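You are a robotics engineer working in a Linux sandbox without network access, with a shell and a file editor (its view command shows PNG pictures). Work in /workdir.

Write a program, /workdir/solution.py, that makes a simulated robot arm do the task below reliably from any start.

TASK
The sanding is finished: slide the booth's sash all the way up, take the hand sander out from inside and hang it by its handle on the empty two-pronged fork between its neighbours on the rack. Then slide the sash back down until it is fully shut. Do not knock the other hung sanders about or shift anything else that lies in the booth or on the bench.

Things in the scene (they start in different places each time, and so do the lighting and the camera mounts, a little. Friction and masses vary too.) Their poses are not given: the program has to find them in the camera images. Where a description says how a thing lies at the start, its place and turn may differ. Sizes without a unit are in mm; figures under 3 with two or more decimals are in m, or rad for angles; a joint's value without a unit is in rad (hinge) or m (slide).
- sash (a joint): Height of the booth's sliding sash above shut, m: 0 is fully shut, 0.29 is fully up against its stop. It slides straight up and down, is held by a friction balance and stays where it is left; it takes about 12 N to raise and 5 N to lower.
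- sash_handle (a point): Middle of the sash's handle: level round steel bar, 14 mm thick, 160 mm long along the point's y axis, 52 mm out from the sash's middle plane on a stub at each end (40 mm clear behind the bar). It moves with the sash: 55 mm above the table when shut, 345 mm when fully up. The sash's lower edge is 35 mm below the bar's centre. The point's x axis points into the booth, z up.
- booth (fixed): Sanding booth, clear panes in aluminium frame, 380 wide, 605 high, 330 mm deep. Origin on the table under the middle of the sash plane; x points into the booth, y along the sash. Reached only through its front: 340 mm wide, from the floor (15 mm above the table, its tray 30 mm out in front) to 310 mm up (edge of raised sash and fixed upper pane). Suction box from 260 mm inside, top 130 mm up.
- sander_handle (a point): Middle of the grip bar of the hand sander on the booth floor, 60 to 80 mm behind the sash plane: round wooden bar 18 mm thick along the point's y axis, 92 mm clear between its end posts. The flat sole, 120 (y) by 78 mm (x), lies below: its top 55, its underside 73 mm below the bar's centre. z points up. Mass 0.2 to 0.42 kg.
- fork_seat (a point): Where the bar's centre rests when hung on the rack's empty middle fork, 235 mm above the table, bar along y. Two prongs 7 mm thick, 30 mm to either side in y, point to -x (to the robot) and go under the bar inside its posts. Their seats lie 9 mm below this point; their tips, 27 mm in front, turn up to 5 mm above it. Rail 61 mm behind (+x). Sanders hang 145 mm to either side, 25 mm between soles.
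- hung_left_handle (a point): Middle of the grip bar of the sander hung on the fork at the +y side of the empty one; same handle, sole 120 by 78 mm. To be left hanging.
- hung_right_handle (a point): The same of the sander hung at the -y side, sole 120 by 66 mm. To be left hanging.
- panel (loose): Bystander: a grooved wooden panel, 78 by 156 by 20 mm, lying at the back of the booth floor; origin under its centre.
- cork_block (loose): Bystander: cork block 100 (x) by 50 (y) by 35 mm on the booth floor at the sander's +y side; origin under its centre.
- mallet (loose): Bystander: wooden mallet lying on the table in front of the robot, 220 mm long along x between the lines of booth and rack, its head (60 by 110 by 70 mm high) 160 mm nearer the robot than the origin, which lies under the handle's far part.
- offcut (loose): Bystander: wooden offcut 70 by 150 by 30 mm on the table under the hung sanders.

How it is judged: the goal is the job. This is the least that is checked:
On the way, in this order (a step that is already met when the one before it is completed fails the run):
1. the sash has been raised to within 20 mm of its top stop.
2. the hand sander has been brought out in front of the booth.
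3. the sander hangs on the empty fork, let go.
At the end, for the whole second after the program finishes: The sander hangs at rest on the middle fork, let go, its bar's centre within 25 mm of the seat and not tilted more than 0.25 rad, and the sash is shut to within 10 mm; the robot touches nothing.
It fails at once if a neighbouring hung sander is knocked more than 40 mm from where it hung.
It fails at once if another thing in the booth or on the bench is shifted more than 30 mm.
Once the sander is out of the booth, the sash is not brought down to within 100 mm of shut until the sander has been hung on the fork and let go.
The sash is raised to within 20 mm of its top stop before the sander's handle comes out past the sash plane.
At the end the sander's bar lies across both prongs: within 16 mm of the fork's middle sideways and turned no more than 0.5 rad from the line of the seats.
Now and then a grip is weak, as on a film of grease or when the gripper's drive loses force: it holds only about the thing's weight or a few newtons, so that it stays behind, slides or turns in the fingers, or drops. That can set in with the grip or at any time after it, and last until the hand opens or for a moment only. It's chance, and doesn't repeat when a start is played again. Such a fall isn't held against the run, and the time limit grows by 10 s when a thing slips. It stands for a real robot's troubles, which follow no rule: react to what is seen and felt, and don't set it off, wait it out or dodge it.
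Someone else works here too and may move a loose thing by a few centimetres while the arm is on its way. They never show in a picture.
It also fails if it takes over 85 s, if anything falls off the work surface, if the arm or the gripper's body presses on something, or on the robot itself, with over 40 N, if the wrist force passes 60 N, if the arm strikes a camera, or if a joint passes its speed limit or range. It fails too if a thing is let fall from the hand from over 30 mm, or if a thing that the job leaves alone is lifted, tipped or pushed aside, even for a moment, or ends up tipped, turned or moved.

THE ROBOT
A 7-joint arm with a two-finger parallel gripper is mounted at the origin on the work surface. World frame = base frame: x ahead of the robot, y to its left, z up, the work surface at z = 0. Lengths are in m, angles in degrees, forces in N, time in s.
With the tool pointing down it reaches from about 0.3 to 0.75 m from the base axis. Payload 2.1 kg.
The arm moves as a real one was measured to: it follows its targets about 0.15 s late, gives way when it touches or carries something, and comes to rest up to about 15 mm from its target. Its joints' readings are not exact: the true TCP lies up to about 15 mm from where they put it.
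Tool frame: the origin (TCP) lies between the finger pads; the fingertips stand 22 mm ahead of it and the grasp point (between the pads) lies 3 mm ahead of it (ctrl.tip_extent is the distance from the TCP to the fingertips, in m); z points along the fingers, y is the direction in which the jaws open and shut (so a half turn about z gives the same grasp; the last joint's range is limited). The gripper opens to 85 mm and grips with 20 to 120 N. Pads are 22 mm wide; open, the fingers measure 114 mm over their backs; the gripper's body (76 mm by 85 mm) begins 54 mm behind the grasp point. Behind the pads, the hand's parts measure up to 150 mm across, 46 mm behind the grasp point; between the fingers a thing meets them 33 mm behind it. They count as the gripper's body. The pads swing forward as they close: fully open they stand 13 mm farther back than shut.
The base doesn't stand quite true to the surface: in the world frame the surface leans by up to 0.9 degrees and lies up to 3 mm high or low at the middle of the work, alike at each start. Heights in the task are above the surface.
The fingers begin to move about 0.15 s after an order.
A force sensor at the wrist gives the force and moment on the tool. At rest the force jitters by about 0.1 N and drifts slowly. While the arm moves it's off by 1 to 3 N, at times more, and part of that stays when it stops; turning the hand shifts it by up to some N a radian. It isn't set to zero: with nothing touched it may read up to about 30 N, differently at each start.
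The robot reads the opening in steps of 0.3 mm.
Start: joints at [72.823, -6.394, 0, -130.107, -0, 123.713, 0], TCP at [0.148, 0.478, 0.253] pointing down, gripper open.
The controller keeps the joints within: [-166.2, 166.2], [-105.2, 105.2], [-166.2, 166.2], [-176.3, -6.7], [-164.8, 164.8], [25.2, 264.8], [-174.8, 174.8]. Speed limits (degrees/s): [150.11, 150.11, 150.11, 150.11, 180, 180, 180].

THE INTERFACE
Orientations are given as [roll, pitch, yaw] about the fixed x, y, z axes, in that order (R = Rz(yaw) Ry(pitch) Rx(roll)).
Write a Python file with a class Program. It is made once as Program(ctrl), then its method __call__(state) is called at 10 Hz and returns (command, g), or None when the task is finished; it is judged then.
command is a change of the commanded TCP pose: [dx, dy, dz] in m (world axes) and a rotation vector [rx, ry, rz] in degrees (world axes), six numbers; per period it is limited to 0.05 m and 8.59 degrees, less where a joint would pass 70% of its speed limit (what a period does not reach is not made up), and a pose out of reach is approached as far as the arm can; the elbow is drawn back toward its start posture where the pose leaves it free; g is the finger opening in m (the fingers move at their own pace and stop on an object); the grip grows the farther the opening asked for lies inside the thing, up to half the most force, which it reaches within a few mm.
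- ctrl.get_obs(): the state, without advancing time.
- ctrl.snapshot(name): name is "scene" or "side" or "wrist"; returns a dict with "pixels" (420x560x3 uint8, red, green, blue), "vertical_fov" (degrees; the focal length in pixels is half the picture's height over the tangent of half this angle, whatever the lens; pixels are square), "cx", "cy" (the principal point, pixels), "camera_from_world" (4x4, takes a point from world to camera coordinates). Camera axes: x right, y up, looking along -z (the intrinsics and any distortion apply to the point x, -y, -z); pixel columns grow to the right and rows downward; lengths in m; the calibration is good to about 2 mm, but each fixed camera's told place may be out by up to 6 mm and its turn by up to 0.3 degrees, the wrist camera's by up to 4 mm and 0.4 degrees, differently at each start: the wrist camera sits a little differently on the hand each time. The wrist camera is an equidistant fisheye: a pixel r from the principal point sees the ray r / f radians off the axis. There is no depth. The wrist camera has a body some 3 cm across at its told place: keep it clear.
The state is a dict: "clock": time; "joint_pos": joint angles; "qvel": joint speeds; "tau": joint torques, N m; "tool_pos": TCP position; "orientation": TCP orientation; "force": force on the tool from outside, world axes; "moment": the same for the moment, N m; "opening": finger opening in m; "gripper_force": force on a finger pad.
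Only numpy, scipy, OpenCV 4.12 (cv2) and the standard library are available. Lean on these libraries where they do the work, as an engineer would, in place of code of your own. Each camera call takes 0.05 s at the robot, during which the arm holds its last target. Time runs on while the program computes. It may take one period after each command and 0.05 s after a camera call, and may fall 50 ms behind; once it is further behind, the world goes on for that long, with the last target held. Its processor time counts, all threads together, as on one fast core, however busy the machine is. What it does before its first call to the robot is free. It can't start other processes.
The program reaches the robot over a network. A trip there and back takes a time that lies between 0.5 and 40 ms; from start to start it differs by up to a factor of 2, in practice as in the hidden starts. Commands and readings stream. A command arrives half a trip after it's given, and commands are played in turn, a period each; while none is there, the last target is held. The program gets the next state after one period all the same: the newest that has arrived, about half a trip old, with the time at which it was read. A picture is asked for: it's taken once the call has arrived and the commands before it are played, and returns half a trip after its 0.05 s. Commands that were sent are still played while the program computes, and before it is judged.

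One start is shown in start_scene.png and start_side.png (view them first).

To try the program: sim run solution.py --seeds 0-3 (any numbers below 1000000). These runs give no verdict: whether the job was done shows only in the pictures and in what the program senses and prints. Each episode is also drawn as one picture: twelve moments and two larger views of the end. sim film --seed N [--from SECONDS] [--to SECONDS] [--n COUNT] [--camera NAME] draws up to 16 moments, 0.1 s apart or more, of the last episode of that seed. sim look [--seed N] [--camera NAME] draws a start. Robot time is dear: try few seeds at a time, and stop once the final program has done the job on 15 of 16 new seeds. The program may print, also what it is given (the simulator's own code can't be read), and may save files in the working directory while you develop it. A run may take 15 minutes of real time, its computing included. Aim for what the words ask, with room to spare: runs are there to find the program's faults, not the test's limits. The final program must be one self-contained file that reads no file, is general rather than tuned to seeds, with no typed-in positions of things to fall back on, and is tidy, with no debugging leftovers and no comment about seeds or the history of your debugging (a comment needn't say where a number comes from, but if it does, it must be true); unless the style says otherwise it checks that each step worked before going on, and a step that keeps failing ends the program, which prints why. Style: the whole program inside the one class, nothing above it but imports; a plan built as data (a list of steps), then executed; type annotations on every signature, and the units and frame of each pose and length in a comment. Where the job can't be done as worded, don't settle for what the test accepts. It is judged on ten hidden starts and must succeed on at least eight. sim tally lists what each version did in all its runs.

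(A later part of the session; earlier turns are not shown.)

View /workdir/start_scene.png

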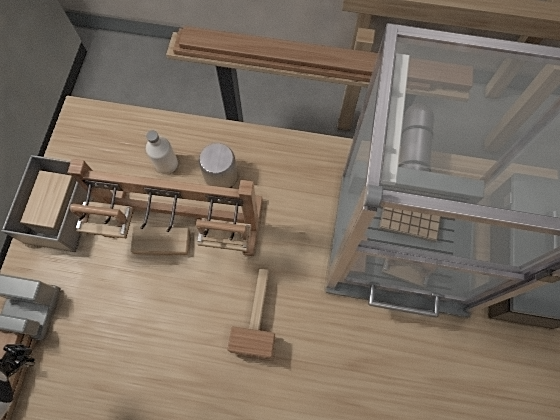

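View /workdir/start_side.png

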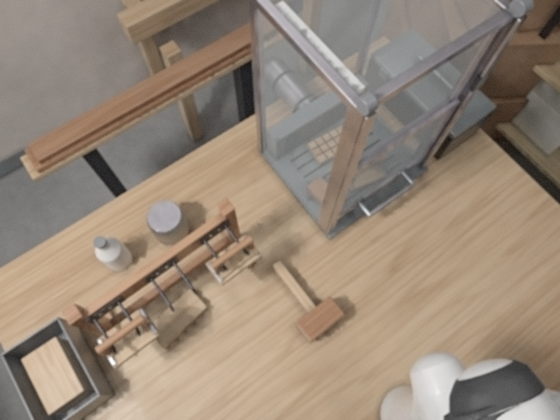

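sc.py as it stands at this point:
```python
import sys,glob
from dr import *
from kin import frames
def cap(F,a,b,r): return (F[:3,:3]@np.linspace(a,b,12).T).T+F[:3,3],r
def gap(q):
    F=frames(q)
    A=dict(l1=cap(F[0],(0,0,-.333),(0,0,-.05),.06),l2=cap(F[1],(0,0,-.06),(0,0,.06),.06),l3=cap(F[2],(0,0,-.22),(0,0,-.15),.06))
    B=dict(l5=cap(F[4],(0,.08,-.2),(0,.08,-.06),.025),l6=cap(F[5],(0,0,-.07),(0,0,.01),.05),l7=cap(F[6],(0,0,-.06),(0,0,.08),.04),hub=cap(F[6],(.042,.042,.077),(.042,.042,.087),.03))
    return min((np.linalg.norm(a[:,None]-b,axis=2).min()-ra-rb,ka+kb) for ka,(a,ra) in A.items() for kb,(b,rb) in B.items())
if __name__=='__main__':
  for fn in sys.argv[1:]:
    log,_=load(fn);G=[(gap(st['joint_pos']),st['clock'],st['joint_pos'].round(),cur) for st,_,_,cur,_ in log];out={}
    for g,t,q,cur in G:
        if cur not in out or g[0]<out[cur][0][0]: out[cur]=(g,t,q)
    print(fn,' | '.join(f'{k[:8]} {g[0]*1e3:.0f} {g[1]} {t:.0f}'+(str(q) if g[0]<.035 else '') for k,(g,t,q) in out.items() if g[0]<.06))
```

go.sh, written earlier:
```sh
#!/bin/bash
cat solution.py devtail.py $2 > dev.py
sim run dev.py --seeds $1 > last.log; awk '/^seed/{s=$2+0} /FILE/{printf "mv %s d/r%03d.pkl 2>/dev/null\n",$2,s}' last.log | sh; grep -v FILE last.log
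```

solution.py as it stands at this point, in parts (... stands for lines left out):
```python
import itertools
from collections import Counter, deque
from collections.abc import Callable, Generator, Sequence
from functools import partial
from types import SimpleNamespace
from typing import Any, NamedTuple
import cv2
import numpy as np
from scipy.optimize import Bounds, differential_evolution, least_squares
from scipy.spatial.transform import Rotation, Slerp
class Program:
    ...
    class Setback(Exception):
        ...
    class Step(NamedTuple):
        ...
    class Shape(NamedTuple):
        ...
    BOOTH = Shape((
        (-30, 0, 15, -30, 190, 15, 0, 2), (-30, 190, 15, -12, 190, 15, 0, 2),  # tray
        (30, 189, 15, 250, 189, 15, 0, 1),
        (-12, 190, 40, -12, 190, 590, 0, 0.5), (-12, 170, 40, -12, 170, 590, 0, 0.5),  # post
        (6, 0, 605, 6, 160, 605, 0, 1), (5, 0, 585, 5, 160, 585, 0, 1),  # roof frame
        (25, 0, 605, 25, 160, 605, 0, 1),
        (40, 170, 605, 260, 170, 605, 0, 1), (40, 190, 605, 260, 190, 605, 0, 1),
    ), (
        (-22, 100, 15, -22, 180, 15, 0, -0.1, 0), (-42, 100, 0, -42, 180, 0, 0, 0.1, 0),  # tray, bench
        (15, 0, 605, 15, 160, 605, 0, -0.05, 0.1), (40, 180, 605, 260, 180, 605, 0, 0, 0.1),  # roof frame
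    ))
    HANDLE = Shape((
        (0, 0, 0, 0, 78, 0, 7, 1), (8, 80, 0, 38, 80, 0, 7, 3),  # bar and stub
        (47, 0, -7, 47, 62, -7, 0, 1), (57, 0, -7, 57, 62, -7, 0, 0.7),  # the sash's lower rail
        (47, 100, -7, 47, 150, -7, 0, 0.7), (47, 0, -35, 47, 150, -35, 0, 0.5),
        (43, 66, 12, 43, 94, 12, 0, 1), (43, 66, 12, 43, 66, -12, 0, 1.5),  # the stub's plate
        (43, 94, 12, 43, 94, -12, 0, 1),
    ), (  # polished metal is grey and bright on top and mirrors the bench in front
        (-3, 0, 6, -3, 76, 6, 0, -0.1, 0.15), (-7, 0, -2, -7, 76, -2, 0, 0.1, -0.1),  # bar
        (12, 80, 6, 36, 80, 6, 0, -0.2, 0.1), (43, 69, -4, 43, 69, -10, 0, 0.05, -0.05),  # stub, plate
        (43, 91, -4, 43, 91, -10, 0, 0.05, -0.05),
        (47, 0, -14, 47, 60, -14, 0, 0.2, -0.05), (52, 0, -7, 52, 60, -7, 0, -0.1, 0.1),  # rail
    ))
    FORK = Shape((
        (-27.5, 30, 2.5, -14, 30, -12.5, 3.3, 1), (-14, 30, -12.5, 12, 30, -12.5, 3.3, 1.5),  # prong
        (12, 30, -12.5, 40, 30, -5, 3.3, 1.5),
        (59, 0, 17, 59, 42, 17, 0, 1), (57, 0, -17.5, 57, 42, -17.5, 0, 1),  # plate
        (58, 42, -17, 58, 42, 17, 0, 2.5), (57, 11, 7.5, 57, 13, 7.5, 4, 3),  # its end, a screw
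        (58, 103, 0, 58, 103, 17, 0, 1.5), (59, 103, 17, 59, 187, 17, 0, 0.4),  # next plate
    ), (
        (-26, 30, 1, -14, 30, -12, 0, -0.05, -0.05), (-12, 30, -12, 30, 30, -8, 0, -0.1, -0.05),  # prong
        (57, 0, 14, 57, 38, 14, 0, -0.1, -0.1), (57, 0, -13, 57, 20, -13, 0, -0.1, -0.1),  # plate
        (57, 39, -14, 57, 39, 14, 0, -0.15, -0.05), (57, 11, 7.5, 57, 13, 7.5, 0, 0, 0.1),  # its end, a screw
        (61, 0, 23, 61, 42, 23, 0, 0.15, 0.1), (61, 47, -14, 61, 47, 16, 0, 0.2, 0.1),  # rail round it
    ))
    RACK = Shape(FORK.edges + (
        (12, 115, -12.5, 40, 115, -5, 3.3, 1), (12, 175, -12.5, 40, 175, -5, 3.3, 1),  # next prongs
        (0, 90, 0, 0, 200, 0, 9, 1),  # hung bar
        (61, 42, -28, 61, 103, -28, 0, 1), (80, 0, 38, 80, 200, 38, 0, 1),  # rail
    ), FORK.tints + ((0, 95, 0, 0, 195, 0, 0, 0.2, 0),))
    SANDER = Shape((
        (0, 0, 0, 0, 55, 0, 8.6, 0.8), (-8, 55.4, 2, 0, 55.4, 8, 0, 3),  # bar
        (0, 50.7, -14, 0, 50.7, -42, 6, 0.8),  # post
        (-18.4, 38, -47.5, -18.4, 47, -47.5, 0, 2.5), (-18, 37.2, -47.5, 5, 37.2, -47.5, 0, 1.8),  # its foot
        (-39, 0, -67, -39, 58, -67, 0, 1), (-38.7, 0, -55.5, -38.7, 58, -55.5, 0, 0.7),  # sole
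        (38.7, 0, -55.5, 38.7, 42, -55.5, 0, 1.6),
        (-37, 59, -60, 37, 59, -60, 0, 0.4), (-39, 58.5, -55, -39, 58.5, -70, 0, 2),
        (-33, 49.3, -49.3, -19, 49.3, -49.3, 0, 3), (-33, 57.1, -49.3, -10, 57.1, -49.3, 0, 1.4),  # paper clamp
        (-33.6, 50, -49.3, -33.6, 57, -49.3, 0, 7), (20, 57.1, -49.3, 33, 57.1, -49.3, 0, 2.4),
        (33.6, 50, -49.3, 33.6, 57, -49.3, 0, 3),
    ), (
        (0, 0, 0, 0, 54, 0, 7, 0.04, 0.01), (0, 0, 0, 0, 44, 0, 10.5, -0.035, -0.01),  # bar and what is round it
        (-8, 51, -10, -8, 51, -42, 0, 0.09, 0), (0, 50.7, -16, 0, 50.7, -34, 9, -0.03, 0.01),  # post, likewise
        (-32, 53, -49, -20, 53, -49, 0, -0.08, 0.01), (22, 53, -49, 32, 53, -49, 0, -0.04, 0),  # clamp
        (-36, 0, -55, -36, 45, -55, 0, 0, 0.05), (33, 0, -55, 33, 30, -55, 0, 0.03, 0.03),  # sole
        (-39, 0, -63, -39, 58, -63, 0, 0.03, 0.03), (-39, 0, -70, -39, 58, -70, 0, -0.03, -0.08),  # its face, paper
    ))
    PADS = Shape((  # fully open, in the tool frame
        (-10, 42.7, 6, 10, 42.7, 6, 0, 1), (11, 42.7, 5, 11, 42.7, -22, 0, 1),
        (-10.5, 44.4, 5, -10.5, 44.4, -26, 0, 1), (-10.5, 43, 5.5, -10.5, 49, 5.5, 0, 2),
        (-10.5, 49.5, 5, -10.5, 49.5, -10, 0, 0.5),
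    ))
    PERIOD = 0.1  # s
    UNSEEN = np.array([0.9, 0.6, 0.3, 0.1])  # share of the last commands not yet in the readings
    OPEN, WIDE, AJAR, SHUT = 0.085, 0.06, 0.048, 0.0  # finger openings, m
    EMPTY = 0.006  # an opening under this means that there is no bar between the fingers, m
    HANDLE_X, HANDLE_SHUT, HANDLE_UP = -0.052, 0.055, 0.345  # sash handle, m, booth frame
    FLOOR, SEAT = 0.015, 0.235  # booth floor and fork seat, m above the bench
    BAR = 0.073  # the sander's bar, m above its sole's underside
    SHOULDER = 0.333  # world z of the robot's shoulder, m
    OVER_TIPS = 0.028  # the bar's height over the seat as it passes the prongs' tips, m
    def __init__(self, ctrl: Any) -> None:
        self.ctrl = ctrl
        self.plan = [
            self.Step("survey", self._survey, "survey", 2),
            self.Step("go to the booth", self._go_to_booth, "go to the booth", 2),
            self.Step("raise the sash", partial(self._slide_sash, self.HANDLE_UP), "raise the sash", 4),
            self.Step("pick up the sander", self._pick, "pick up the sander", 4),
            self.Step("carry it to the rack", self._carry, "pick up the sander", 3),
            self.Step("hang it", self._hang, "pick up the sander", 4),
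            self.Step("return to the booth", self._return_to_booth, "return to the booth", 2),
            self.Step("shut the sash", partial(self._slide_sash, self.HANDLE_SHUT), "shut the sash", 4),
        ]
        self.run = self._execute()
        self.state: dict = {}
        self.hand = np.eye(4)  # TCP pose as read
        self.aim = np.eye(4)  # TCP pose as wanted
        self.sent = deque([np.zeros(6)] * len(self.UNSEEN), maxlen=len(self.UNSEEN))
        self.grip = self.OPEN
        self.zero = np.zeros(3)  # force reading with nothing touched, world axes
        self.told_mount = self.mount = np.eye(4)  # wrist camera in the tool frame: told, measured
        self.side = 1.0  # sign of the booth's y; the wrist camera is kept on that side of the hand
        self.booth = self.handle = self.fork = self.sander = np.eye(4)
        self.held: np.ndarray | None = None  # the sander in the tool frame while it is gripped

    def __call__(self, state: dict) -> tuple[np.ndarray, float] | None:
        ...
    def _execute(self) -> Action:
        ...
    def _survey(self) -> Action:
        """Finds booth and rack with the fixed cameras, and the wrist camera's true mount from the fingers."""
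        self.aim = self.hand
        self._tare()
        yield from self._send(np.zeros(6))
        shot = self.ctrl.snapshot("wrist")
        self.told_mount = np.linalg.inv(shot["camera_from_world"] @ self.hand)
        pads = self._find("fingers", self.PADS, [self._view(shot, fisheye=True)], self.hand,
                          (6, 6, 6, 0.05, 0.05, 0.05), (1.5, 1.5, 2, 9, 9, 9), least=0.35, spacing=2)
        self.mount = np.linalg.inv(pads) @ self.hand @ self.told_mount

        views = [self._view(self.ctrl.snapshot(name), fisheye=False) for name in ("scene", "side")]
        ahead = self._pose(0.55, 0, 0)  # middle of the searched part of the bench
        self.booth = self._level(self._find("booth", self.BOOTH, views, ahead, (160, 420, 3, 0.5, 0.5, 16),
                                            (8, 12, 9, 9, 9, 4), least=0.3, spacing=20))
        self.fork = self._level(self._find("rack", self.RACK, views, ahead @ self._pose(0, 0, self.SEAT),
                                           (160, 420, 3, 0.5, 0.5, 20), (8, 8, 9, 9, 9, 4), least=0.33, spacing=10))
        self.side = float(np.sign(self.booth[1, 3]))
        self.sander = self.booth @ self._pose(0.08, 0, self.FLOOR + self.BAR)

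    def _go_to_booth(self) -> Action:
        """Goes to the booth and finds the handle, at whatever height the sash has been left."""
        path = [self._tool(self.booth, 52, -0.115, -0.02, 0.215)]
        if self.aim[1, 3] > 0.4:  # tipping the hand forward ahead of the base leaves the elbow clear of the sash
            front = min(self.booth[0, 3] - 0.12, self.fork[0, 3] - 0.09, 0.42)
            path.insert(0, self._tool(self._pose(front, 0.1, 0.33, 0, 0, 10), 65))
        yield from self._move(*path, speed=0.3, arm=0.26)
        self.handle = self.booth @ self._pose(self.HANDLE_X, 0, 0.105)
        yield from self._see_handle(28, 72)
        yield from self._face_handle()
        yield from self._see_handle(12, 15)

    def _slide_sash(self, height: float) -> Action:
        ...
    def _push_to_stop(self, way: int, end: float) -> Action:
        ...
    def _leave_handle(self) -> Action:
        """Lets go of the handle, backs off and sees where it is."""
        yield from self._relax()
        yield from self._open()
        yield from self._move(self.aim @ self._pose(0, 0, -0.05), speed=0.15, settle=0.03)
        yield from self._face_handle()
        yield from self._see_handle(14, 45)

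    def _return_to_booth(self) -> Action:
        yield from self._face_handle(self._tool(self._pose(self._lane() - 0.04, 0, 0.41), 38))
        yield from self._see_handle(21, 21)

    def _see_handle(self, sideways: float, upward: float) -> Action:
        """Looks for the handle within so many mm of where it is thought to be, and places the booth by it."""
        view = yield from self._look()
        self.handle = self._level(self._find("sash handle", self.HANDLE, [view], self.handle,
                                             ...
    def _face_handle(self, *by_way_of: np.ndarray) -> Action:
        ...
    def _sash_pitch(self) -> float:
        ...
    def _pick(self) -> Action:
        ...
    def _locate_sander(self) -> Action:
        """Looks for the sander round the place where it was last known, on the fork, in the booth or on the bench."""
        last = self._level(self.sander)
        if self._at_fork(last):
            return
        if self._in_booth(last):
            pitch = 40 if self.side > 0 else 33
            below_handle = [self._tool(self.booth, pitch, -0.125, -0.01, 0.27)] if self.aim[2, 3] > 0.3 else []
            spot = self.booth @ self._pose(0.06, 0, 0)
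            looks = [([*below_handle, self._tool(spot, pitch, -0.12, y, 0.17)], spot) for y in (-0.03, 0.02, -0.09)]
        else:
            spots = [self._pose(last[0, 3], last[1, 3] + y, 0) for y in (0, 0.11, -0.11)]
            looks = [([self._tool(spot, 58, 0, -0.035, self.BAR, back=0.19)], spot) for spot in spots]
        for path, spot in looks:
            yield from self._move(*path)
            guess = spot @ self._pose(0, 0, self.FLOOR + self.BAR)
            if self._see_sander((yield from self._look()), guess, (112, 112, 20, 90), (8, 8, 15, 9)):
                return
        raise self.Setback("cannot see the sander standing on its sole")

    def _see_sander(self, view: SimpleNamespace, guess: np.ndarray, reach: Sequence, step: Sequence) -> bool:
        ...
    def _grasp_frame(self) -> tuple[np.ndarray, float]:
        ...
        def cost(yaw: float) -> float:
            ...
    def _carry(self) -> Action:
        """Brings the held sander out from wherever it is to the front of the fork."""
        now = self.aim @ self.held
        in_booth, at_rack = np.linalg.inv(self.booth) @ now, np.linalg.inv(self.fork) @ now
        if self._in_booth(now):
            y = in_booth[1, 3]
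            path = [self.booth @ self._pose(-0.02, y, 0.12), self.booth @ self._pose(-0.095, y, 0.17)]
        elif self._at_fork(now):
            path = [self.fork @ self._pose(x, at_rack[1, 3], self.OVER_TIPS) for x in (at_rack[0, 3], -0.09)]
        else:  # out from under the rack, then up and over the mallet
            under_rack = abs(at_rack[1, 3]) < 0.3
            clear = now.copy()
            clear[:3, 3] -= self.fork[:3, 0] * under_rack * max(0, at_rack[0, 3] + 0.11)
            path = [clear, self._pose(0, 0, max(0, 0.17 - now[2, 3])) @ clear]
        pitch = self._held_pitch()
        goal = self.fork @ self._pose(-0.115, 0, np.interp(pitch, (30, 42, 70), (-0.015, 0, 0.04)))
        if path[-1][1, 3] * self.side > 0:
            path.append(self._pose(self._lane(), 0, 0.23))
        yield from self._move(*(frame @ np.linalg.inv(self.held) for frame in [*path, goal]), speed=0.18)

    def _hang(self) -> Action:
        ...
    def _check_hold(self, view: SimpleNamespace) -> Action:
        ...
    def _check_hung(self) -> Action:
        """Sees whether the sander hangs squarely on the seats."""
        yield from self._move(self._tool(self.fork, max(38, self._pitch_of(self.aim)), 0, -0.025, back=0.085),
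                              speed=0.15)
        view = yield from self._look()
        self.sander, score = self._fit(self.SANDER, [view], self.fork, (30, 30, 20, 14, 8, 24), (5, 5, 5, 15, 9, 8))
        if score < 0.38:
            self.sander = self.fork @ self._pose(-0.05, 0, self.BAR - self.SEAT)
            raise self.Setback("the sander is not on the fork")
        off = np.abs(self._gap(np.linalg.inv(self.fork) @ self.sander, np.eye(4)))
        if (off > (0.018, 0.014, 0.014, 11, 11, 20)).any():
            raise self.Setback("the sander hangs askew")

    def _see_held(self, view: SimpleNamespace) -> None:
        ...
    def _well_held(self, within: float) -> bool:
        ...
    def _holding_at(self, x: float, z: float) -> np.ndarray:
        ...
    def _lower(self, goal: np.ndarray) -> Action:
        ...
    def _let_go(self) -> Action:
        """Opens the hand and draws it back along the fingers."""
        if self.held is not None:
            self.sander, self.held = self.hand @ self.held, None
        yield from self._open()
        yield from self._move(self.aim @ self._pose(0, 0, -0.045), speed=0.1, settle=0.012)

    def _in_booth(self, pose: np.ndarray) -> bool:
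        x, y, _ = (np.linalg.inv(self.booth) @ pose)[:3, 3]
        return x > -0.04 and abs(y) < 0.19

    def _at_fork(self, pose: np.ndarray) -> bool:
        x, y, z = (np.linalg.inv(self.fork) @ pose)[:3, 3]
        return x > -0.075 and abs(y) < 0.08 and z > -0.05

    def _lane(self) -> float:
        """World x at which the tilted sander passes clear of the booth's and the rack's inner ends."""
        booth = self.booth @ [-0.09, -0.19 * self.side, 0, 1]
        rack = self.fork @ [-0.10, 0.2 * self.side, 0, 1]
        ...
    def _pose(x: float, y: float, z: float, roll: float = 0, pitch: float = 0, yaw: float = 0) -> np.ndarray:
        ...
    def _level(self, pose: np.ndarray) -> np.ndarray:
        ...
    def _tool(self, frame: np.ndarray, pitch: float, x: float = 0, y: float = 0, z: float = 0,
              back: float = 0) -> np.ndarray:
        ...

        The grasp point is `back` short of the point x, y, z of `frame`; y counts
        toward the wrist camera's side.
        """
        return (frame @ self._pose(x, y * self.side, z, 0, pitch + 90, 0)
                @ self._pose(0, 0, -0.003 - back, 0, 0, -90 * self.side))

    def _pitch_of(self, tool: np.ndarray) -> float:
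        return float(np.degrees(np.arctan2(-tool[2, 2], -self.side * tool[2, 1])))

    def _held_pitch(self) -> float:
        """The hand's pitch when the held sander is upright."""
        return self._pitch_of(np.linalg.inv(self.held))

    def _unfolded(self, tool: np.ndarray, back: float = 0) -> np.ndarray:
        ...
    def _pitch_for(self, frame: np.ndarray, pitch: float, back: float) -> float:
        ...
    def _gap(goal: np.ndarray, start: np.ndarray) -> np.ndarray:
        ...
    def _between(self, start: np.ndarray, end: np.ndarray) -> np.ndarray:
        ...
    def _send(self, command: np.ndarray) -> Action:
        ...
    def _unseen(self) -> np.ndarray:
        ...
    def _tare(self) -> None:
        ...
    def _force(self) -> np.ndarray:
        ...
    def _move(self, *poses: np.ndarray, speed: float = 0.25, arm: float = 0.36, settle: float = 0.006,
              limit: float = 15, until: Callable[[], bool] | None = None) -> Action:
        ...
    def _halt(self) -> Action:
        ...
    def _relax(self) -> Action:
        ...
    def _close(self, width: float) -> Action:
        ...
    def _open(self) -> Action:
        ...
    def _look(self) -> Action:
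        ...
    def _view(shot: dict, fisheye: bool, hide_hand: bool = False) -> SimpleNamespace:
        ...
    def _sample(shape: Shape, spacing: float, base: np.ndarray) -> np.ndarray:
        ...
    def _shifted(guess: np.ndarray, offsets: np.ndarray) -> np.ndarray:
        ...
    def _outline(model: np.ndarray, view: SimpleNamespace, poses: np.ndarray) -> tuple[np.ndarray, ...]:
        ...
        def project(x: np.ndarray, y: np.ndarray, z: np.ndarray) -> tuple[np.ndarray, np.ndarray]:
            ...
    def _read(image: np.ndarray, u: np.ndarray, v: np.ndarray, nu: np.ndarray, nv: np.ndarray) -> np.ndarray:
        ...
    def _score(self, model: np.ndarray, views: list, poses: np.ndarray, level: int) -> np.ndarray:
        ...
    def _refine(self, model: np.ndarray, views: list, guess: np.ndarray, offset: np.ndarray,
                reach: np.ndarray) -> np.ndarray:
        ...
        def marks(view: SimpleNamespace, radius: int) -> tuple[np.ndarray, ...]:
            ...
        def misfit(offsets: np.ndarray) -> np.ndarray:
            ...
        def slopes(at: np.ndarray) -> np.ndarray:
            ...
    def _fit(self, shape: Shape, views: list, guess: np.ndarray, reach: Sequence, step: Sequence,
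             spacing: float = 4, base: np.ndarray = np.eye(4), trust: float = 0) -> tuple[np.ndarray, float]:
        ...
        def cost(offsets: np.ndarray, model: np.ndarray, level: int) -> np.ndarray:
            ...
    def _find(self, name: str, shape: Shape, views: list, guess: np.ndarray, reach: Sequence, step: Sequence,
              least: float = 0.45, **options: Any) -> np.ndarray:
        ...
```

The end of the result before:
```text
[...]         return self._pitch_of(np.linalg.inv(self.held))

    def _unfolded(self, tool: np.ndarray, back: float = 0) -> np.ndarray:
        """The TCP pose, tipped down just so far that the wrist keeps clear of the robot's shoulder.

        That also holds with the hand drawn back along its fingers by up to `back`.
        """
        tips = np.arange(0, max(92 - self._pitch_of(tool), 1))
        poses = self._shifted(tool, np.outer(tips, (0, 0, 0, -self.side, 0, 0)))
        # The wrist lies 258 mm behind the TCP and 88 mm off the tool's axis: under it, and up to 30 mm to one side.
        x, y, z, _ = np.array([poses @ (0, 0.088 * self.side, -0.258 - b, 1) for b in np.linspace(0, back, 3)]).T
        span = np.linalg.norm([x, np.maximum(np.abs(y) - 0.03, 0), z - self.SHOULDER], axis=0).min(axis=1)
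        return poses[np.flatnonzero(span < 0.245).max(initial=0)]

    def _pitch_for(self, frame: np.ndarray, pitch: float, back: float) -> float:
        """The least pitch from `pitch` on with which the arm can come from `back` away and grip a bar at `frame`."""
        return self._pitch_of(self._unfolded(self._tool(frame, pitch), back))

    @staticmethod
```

```bash
cd /workdir && export OMP_NUM_THREADS=1; python3 - <<'E'
s=open('solution.py').read()
def rep(a,b,n=1):
    global s
    assert s.count(a)==n,(a,s.count(a))
    s=s.replace(a,b)
rep("self._see_handle(14, 45)","self._see_handle(14, 75)")
rep('''        if self._in_booth(now):
            y = in_booth[1, 3]
            path = [self.booth @ self._pose(-0.02, y, 0.12),''','''        if self._in_booth(now, out=0.095):
            x, y = in_booth[:2, 3]
            path = [self.booth @ self._pose(min(x, -0.02), y, 0.12),''')
rep('''    def _in_booth(self, pose: np.ndarray) -> bool:
        x, y, _ = (np.linalg.inv(self.booth) @ pose)[:3, 3]
        return x > -0.04 and''','''    def _in_booth(self, pose: np.ndarray, out: float = 0.04) -> bool:
        """Whether a pose lies in the booth, or less than `out` in front of it."""
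        x, y, _ = (np.linalg.inv(self.booth) @ pose)[:3, 3]
        return x > -out and''')
rep('''    def _at_fork(self, pose: np.ndarray) -> bool:
''','''    def _at_fork(self, pose: np.ndarray) -> bool:
        """Whether a pose lies on the middle fork or just in front of it."""
''')
rep('''    def _return_to_booth(self) -> Action:
''','''    def _return_to_booth(self) -> Action:
        """Crosses in front of rack and booth and finds the raised handle again."""
''')
rep('''    def _pitch_of(self, tool: np.ndarray) -> float:
''','''    def _pitch_of(self, tool: np.ndarray) -> float:
        """The pitch of a TCP pose in the frame that it is given in."""
''')
rep('''        self.booth = self.handle = self.fork = self.sander = np.eye(4)
''','''        self.booth = self.handle = self.fork = self.sander = np.eye(4)  # poses as last seen, set by the survey
''')
rep("self.FLOOR + self.BAR)\n\n    def _go_to_booth","self.FLOOR + self.BAR)  # says where to look for it\n\n    def _go_to_booth")
rep("self.HANDLE_X, 0, 0.105)\n","self.HANDLE_X, 0, 0.105)  # middle of the searched heights\n")
rep("self.BAR - self.SEAT)\n","self.BAR - self.SEAT)  # look for it below\n")
rep("# poses as last seen, set by the survey","# poses as last known")
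open('solution.py','w').write(s)
E
cat > weak3.py <<'E'
Dev=Program
class Program(Dev):
    done=None;until=0
    def __call__(s,st):
        r=super().__call__(st)
        if s.done is None: s.done=set()
        x,y,z=st['tool_pos'];k=s.side;hit=None
        if r and r[1]==0 and st['gripper_force']>30:
            if s.cur[:5]=='raise' and z>.16: hit='c'
            if k>0 and s.cur[:5]=='carry' and (np.linalg.inv(s.booth)@s.hand)[0,3]<0.01: hit='a'
        if hit and hit not in s.done: s.done.add(hit);s.until=st['clock']+(.6 if hit=='c' else .4);s.g=.04 if hit=='c' else .0185;print('inject',hit,round(st['clock'],1))
        if r and st['clock']<s.until and r[1]==0: r=(r[0],s.g)
        return r
E
./go.sh 13,2,21 weak3.py | grep -v -e PADS -e BOOTH -e RACK -e survey -e 'go to the' ;  python3 sc.py d/r013.pkl d/r002.pkl d/r021.pkl
```

```text
seed 13: ran (28.81 s, 2.17 s of it while the program computed)
  peaks (forces smoothed over 0.04 s; joint_speed as a share of its limit): {'wrist_N': 15.17, 'joint_speed': 0.67}
  printed:
    5.1   HANDLE [ 450.6 -158.7  124.8   -0.3   -0.3   -1.1] d [ 9.2 -7.  20.6 -0.3 -0.3  1.1] 0.91
    6.0   HANDLE [ 450.4 -157.5  124.5   -0.2   -0.3   -1. ] d [-0.3  1.2 -0.3 -0.2 -0.3  0.1] 0.9
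    6.0 == raise the sash [  21.  -37.  -52. -165.  -47.  157.  -78.]
    inject c 9.3
    12.1   HANDLE [ 461.5 -172.8  253.1   -0.    -0.1   -1.1] d [ 11.4 -15.1 -49.4  -0.   -0.1  -0.1] 0.27
    12.1 s: could not raise the sash: cannot see the sash handle
    12.1 == raise the sash [  -1.  -60.  -24. -167.  -13.  151. -103.]
    17.2   HANDLE [ 435.5 -152.2  280.8    0.1    0.1   -1.8] d [-14.9   5.  -21.7   0.1   0.1  -0.7] 0.25
    17.2 s: could not raise the sash: cannot see the sash handle
    17.2 == raise the sash [  -4.  -59.  -21. -167.   -8.  151. -106.]
    22.4   HANDLE [ 455.3 -156.2  259.6   -0.2    0.    -0.2] d [  4.9   1.3 -42.9  -0.2   0.    0.9] 0.25
    22.4 s: could not raise the sash: cannot see the sash handle
    22.4 == raise the sash [  -6.  -59.  -19. -167.   -4.  152. -108.]
    27.4   HANDLE [ 471.2 -171.   333.1   -0.1   -0.6   -0.6] d [ 21.  -13.2  30.6  -0.1  -0.6   0.4] 0.27
    27.4 s: could not raise the sash: cannot see the sash handle
    Giving up: 'raise the sash' failed 4 times.
seed 2: ran (72.46 s, 7.67 s of it while the program computed)
  peaks (forces smoothed over 0.04 s; joint_speed as a share of its limit): {'wrist_N': 26.63, 'joint_speed': 0.68}
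  printed:
    4.6   HANDLE [416.8 220.6 107.1   0.1  -0.8  -2.7] d [ 0.7 -6.3  5.1  0.1 -0.8  1.1] 0.98
    5.7   HANDLE [416.8 220.7 106.5   0.1  -0.8  -2.7] d [ 0.   0.1 -0.6  0.1 -0.8  0.1] 0.96
    5.7 == raise the sash [   8.  -29.   30. -170.   -6.  164.  135.]
    inject c 10.1
    13.0   HANDLE [405.1 228.7 225.3   0.    0.2  -3.2] d [-12.1   7.5 -77.2   0.    0.2  -0.6] 0.57
    13.0 s: could not raise the sash: the handle slipped out of the fingers
    13.0 == raise the sash [  19.  -61.   23. -169.  -19.  150.  143.]
    18.9   HANDLE [418.5 219.1 204.1   0.2  -0.7  -2.9] d [ 13.9  -8.8 -21.2   0.2  -0.7   0.4] 0.88
    18.9 s: could not raise the sash: the fingers shut to 0 mm, not on the bar
    18.9 == raise the sash [  23.  -48.   19. -169.  -20.  149.  147.]
    26.7   HANDLE [418.1 217.2 351.2   0.2  -0.9  -2.6] d [-0.3 -1.9 -1.2  0.2 -0.9  0.2] 0.81
    26.7 == pick up the sander [  21.  -64.   20. -167.  -27.  147.  148.]
    29.0   SANDER [529.3 166.4  95.9   1.   -1.5   1.8] d [  1.4 -45.6  10.9   1.   -1.5   4.5] 0.87
    30.7   SANDER [526.4 165.6  91.2   0.5  -1.8   1.1] d [-2.9 -0.8 -4.7  0.5 -1.8 -0.8] 0.95
    34.1   SANDER [532.6 165.7 105.1   0.5   2.1   1.2] d [-0.2  0.6  9.  -2.3 -0.5 -0.2] 0.9
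    34.1 == carry it to the rack [ -89.  -51.  110. -154.  -18.  221.  157.]
    inject a 35.0
    35.8 s: could not carry it to the rack: the sander slipped out of the fingers
    35.8 == pick up the sander [ -48.  -29.   78. -169.  -18.  195.  150.]
    36.5   SANDER [587.3 238.  109.7   0.5  -0.7  -1.1] d [56.1 28.6 24.7  0.5 -0.7  1.5] 0.54
    36.5   SANDER [590.3 236.4 101.2   1.1  -5.6   1. ] d [ 2.9 -1.6 -8.5  0.6 -4.9  2.2] 0.55
    38.9   SANDER [589.2 240.6 106.4   0.1   0.4  -1.8] d [ 1.8  2.6 -3.3  0.1  0.4 -0.7] 0.51
    38.9   SANDER [594.8 240.8  90.5  -1.6  -8.2  -3.7] d [  5.7   0.3 -15.9  -1.8  -8.6  -1.8] 0.52
    43.8 s: could not pick up the sander: the fingers shut to 0 mm, not on the bar
    43.8 == pick up the sander [ -79.  -65.  111. -145.   -4.  213.  164.]
    45.3   SANDER [610.6 228.1  84.1  -1.1   0.4  -3.4] d [79.8 19.8 -0.9 -1.1  0.4 -0.8] 0.48
    45.3   SANDER [594.6 235.9  93.7   2.2  -8.5   3.1] d [-16.5   6.7   9.7   3.2  -9.1   6.4] 0.52
    47.5   SANDER [608.6 241.   81.6  -0.   -0.4  -2.6] d [-2.7 12.7 -2.4 -0.  -0.4  0.8] 0.46
    47.5   SANDER [597.3 240.9  88.5  -1.5  -8.3  -3.3] d [-11.2  -0.6   6.9  -1.5  -7.9  -0.7] 0.55
    52.2 s: could not pick up the sander: the fingers shut to 0 mm, not on the bar
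    52.2 == pick up the sander [ -84.  -66.  114. -140.   -5.  211.  165.]
    53.8   SANDER [587.5 237.9 106.9   0.6  -1.6  -1.6] d [56.3 28.5 21.9  0.6 -1.6  1.1] 0.58
    53.8   SANDER [587.  237.  107.1   1.4  -2.1  -0.5] d [-0.5 -1.   0.2  0.8 -0.5  1.1] 0.58
    56.0   SANDER [589.5 240.6 107.    0.3   0.8  -1.9] d [ 1.9  2.7  0.1  0.3  0.8 -0.3] 0.51
    56.0   SANDER [589.9 240.5 106.9   0.3   1.1  -2. ] d [ 0.3  0.  -0.1 -0.   0.3 -0.1] 0.51
    60.5 s: could not pick up the sander: the fingers shut to 0 mm, not on the bar
    60.5 == pick up the sander [ -79.  -65.  111. -145.   -3.  212.  165.]
    62.0   SANDER [610.4 228.5  84.2  -1.2   0.5  -3.3] d [79.6 20.2 -0.8 -1.2  0.5 -0.7] 0.48
    62.0   SANDER [598.  236.5  91.6   2.2  -8.1   2.9] d [-12.9   7.1   7.5   3.4  -8.6   6.1] 0.53
    64.3   SANDER [608.5 240.9  81.6  -0.   -0.5  -2.6] d [-2.6 12.3 -2.6 -0.  -0.5  0.7] 0.46
    64.3   SANDER [597.9 240.7  87.9  -1.1  -8.1  -2.7] d [-10.5  -0.7   6.4  -1.   -7.6  -0. ] 0.56
    65.4   SANDER [576.4 250.2  83.2   0.1   1.6  -1.5] d [-22.    8.5  -4.7   0.1   1.6   1.3] 0.46
    65.4   SANDER [579.2 251.2  73.4  -0.8  -2.3  -1.8] d [ 3.1  1.  -9.7 -0.9 -3.9 -0.3] 0.48
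    66.6   SANDER [578.  251.1  81.   -0.6   1.4  -2.1] d [ 1.7  0.9 -2.2 -0.6  1.4 -0.5] 0.46
    66.6   SANDER [578.9 251.3  80.6  -0.9   1.9  -2.5] d [ 0.9  0.2 -0.4 -0.4  0.5 -0.5] 0.47
    71.2 s: could not pick up the sander: the fingers shut to 0 mm, not on the bar
    Giving up: 'pick up the sander' failed 4 times.
seed 21: ran (66.34 s, 3.36 s of it while the program computed)
  peaks (forces smoothed over 0.04 s; joint_speed as a share of its limit): {'wrist_N': 27.88, 'joint_speed': 0.72}
  printed:
    4.8   HANDLE [531.5 236.4 106.2  -0.1  -0.3  -2.5] d [ 3.7 -4.4  0.4 -0.1 -0.3  1.2] 1.19
    6.0   HANDLE [528.6 237.5 103.8  -0.   -0.3  -2.4] d [-3.   1.  -2.4 -0.  -0.3  0.1] 1.16
    6.0 == raise the sash [ -53.  -35.   81. -160.  -27.  193.  159.]
    inject c 9.7
    12.5   HANDLE [519.3 232.7 224.6  -0.1   0.1  -2.6] d [ -9.   -5.2 -83.2  -0.1   0.1  -0.2] 0.85
    12.5 s: could not raise the sash: the handle slipped out of the fingers
    12.5 == raise the sash [  -8.  -41.   37. -158.  -20.  170.  142.]
    18.7   HANDLE [530.7 237.4 203.3   0.   -0.2  -2.2] d [ 11.1   5.2 -21.3   0.   -0.2   0.4] 1.26
    18.7 s: could not raise the sash: the fingers shut to 0 mm, not on the bar
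    18.7 == raise the sash [ -17.  -37.   49. -163.  -16.  178.  144.]
    26.0   HANDLE [531.  234.9 350.2   0.1  -0.8  -1.7] d [ 0.4 -2.5 -1.6  0.1 -0.8  0.5] 1.12
    26.0 == pick up the sander [  -5.  -44.   34. -156.  -18.  166.  138.]
    27.7   SANDER [640.8 222.6  90.6  -0.2   0.2  -8.9] d [-1.9 -9.   1.7 -0.2  0.2 -7.2] 0.93
    29.0   SANDER [641.8 221.6  90.9  -0.3  -0.8  -9.3] d [ 1.1 -0.9  0.4 -0.3 -0.8 -0.4] 0.85
    32.3   SANDER [644.2 223.9 111.    1.   -0.1  -8.9] d [-0.9 -0.1  0.5  0.2 -0.5  0.2] 0.89
    32.3 == carry it to the rack [-101.  -50.  119. -128.  -18.  195.  163.]
    inject a 33.0
    33.8 s: could not carry it to the rack: the sander slipped out of the fingers
    33.8 == pick up the sander [ -61.  -40.   88. -160.  -20.  201.  156.]
    35.5   SANDER [514.2 222.2  86.4   0.3  -2.7 -13.7] d [ 24.8   5.9  -1.6   0.3  -2.7 -13.7] 0.62
    35.5   SANDER [507.2 223.   86.2   1.3 -10.7 -12.7] d [-6.9 -0.9  0.2  1.  -8.   1.1] 0.76
    38.0   SANDER [511.8 224.   81.1   1.   -2.2 -12.4] d [ 4.3  2.  -5.1  1.  -2.2  0.1] 0.6
    38.0   SANDER [494.6 226.4  91.8   1.9 -16.5 -12.5] d [-16.9  -1.1  11.4   0.9 -14.3   0.1] 0.75
    41.3   SANDER [501.5 229.8 110.9   2.9 -14.1 -13.5] d [-0.9 -1.   5.3 13.3  0.6  0.2] 0.87
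    41.3 == carry it to the rack [ -70.  -49.  107. -152.  -11.  197.  171.]
    45.8 == hang it [   6.  -25.  -37. -159.   -9.  170.   76.]
    46.4   SANDER [ 457.3 -212.1  252.2    0.6    0.9   -9.8] d [ 0.1 -0.1  1.2 -0.5 -0.6  0. ] 0.65
    46.4   FORK [ 570.  -235.4  238.3   -0.3   -0.4   -9.7] d [ 0.6 -1.2  3.7 -0.3 -0.4  0.6] 0.97
    48.9   SANDER [ 507.3 -224.9  268.4   -0.8   -0.6  -10.4] d [-0.3  0.1 -1.   0.3  0.9  0.1] 0.65
    53.6   SANDER [ 563.2 -233.9  250.8    1.4   -5.2   -7.8] d [-6.9  0.4 12.6  1.4 -5.2  1.9] 0.53
    53.6 == return to the booth [ -14.  -14.  -12. -142.   23.  161.   53.]
    57.3   HANDLE [531.3 234.8 350.1   0.1  -1.2  -2. ] d [ 0.2 -0.1 -0.1  0.1 -1.2 -0.3] 1.23
    57.3 == shut the sash [ -14.  -47.   43. -156.   10.  167.  117.]
    64.9   HANDLE [527.4 238.5  56.2   0.1  -0.5  -2. ] d [-4.   3.5 -1.8  0.1 -0.5 -0. ] 1.13
    Done: the sander hangs on the fork and the sash is shut.
seed 2 drawn, picture: /workdir/pics/film_61_2.png
seed 13 drawn, picture: /workdir/pics/film_61_13.png
seed 21 drawn, picture: /workdir/pics/film_61_21.png
3 run
d/r013.pkl 
d/r002.pkl raise th 46 l2l6 15 | pick up  46 l2l5 30
d/r021.pkl
```

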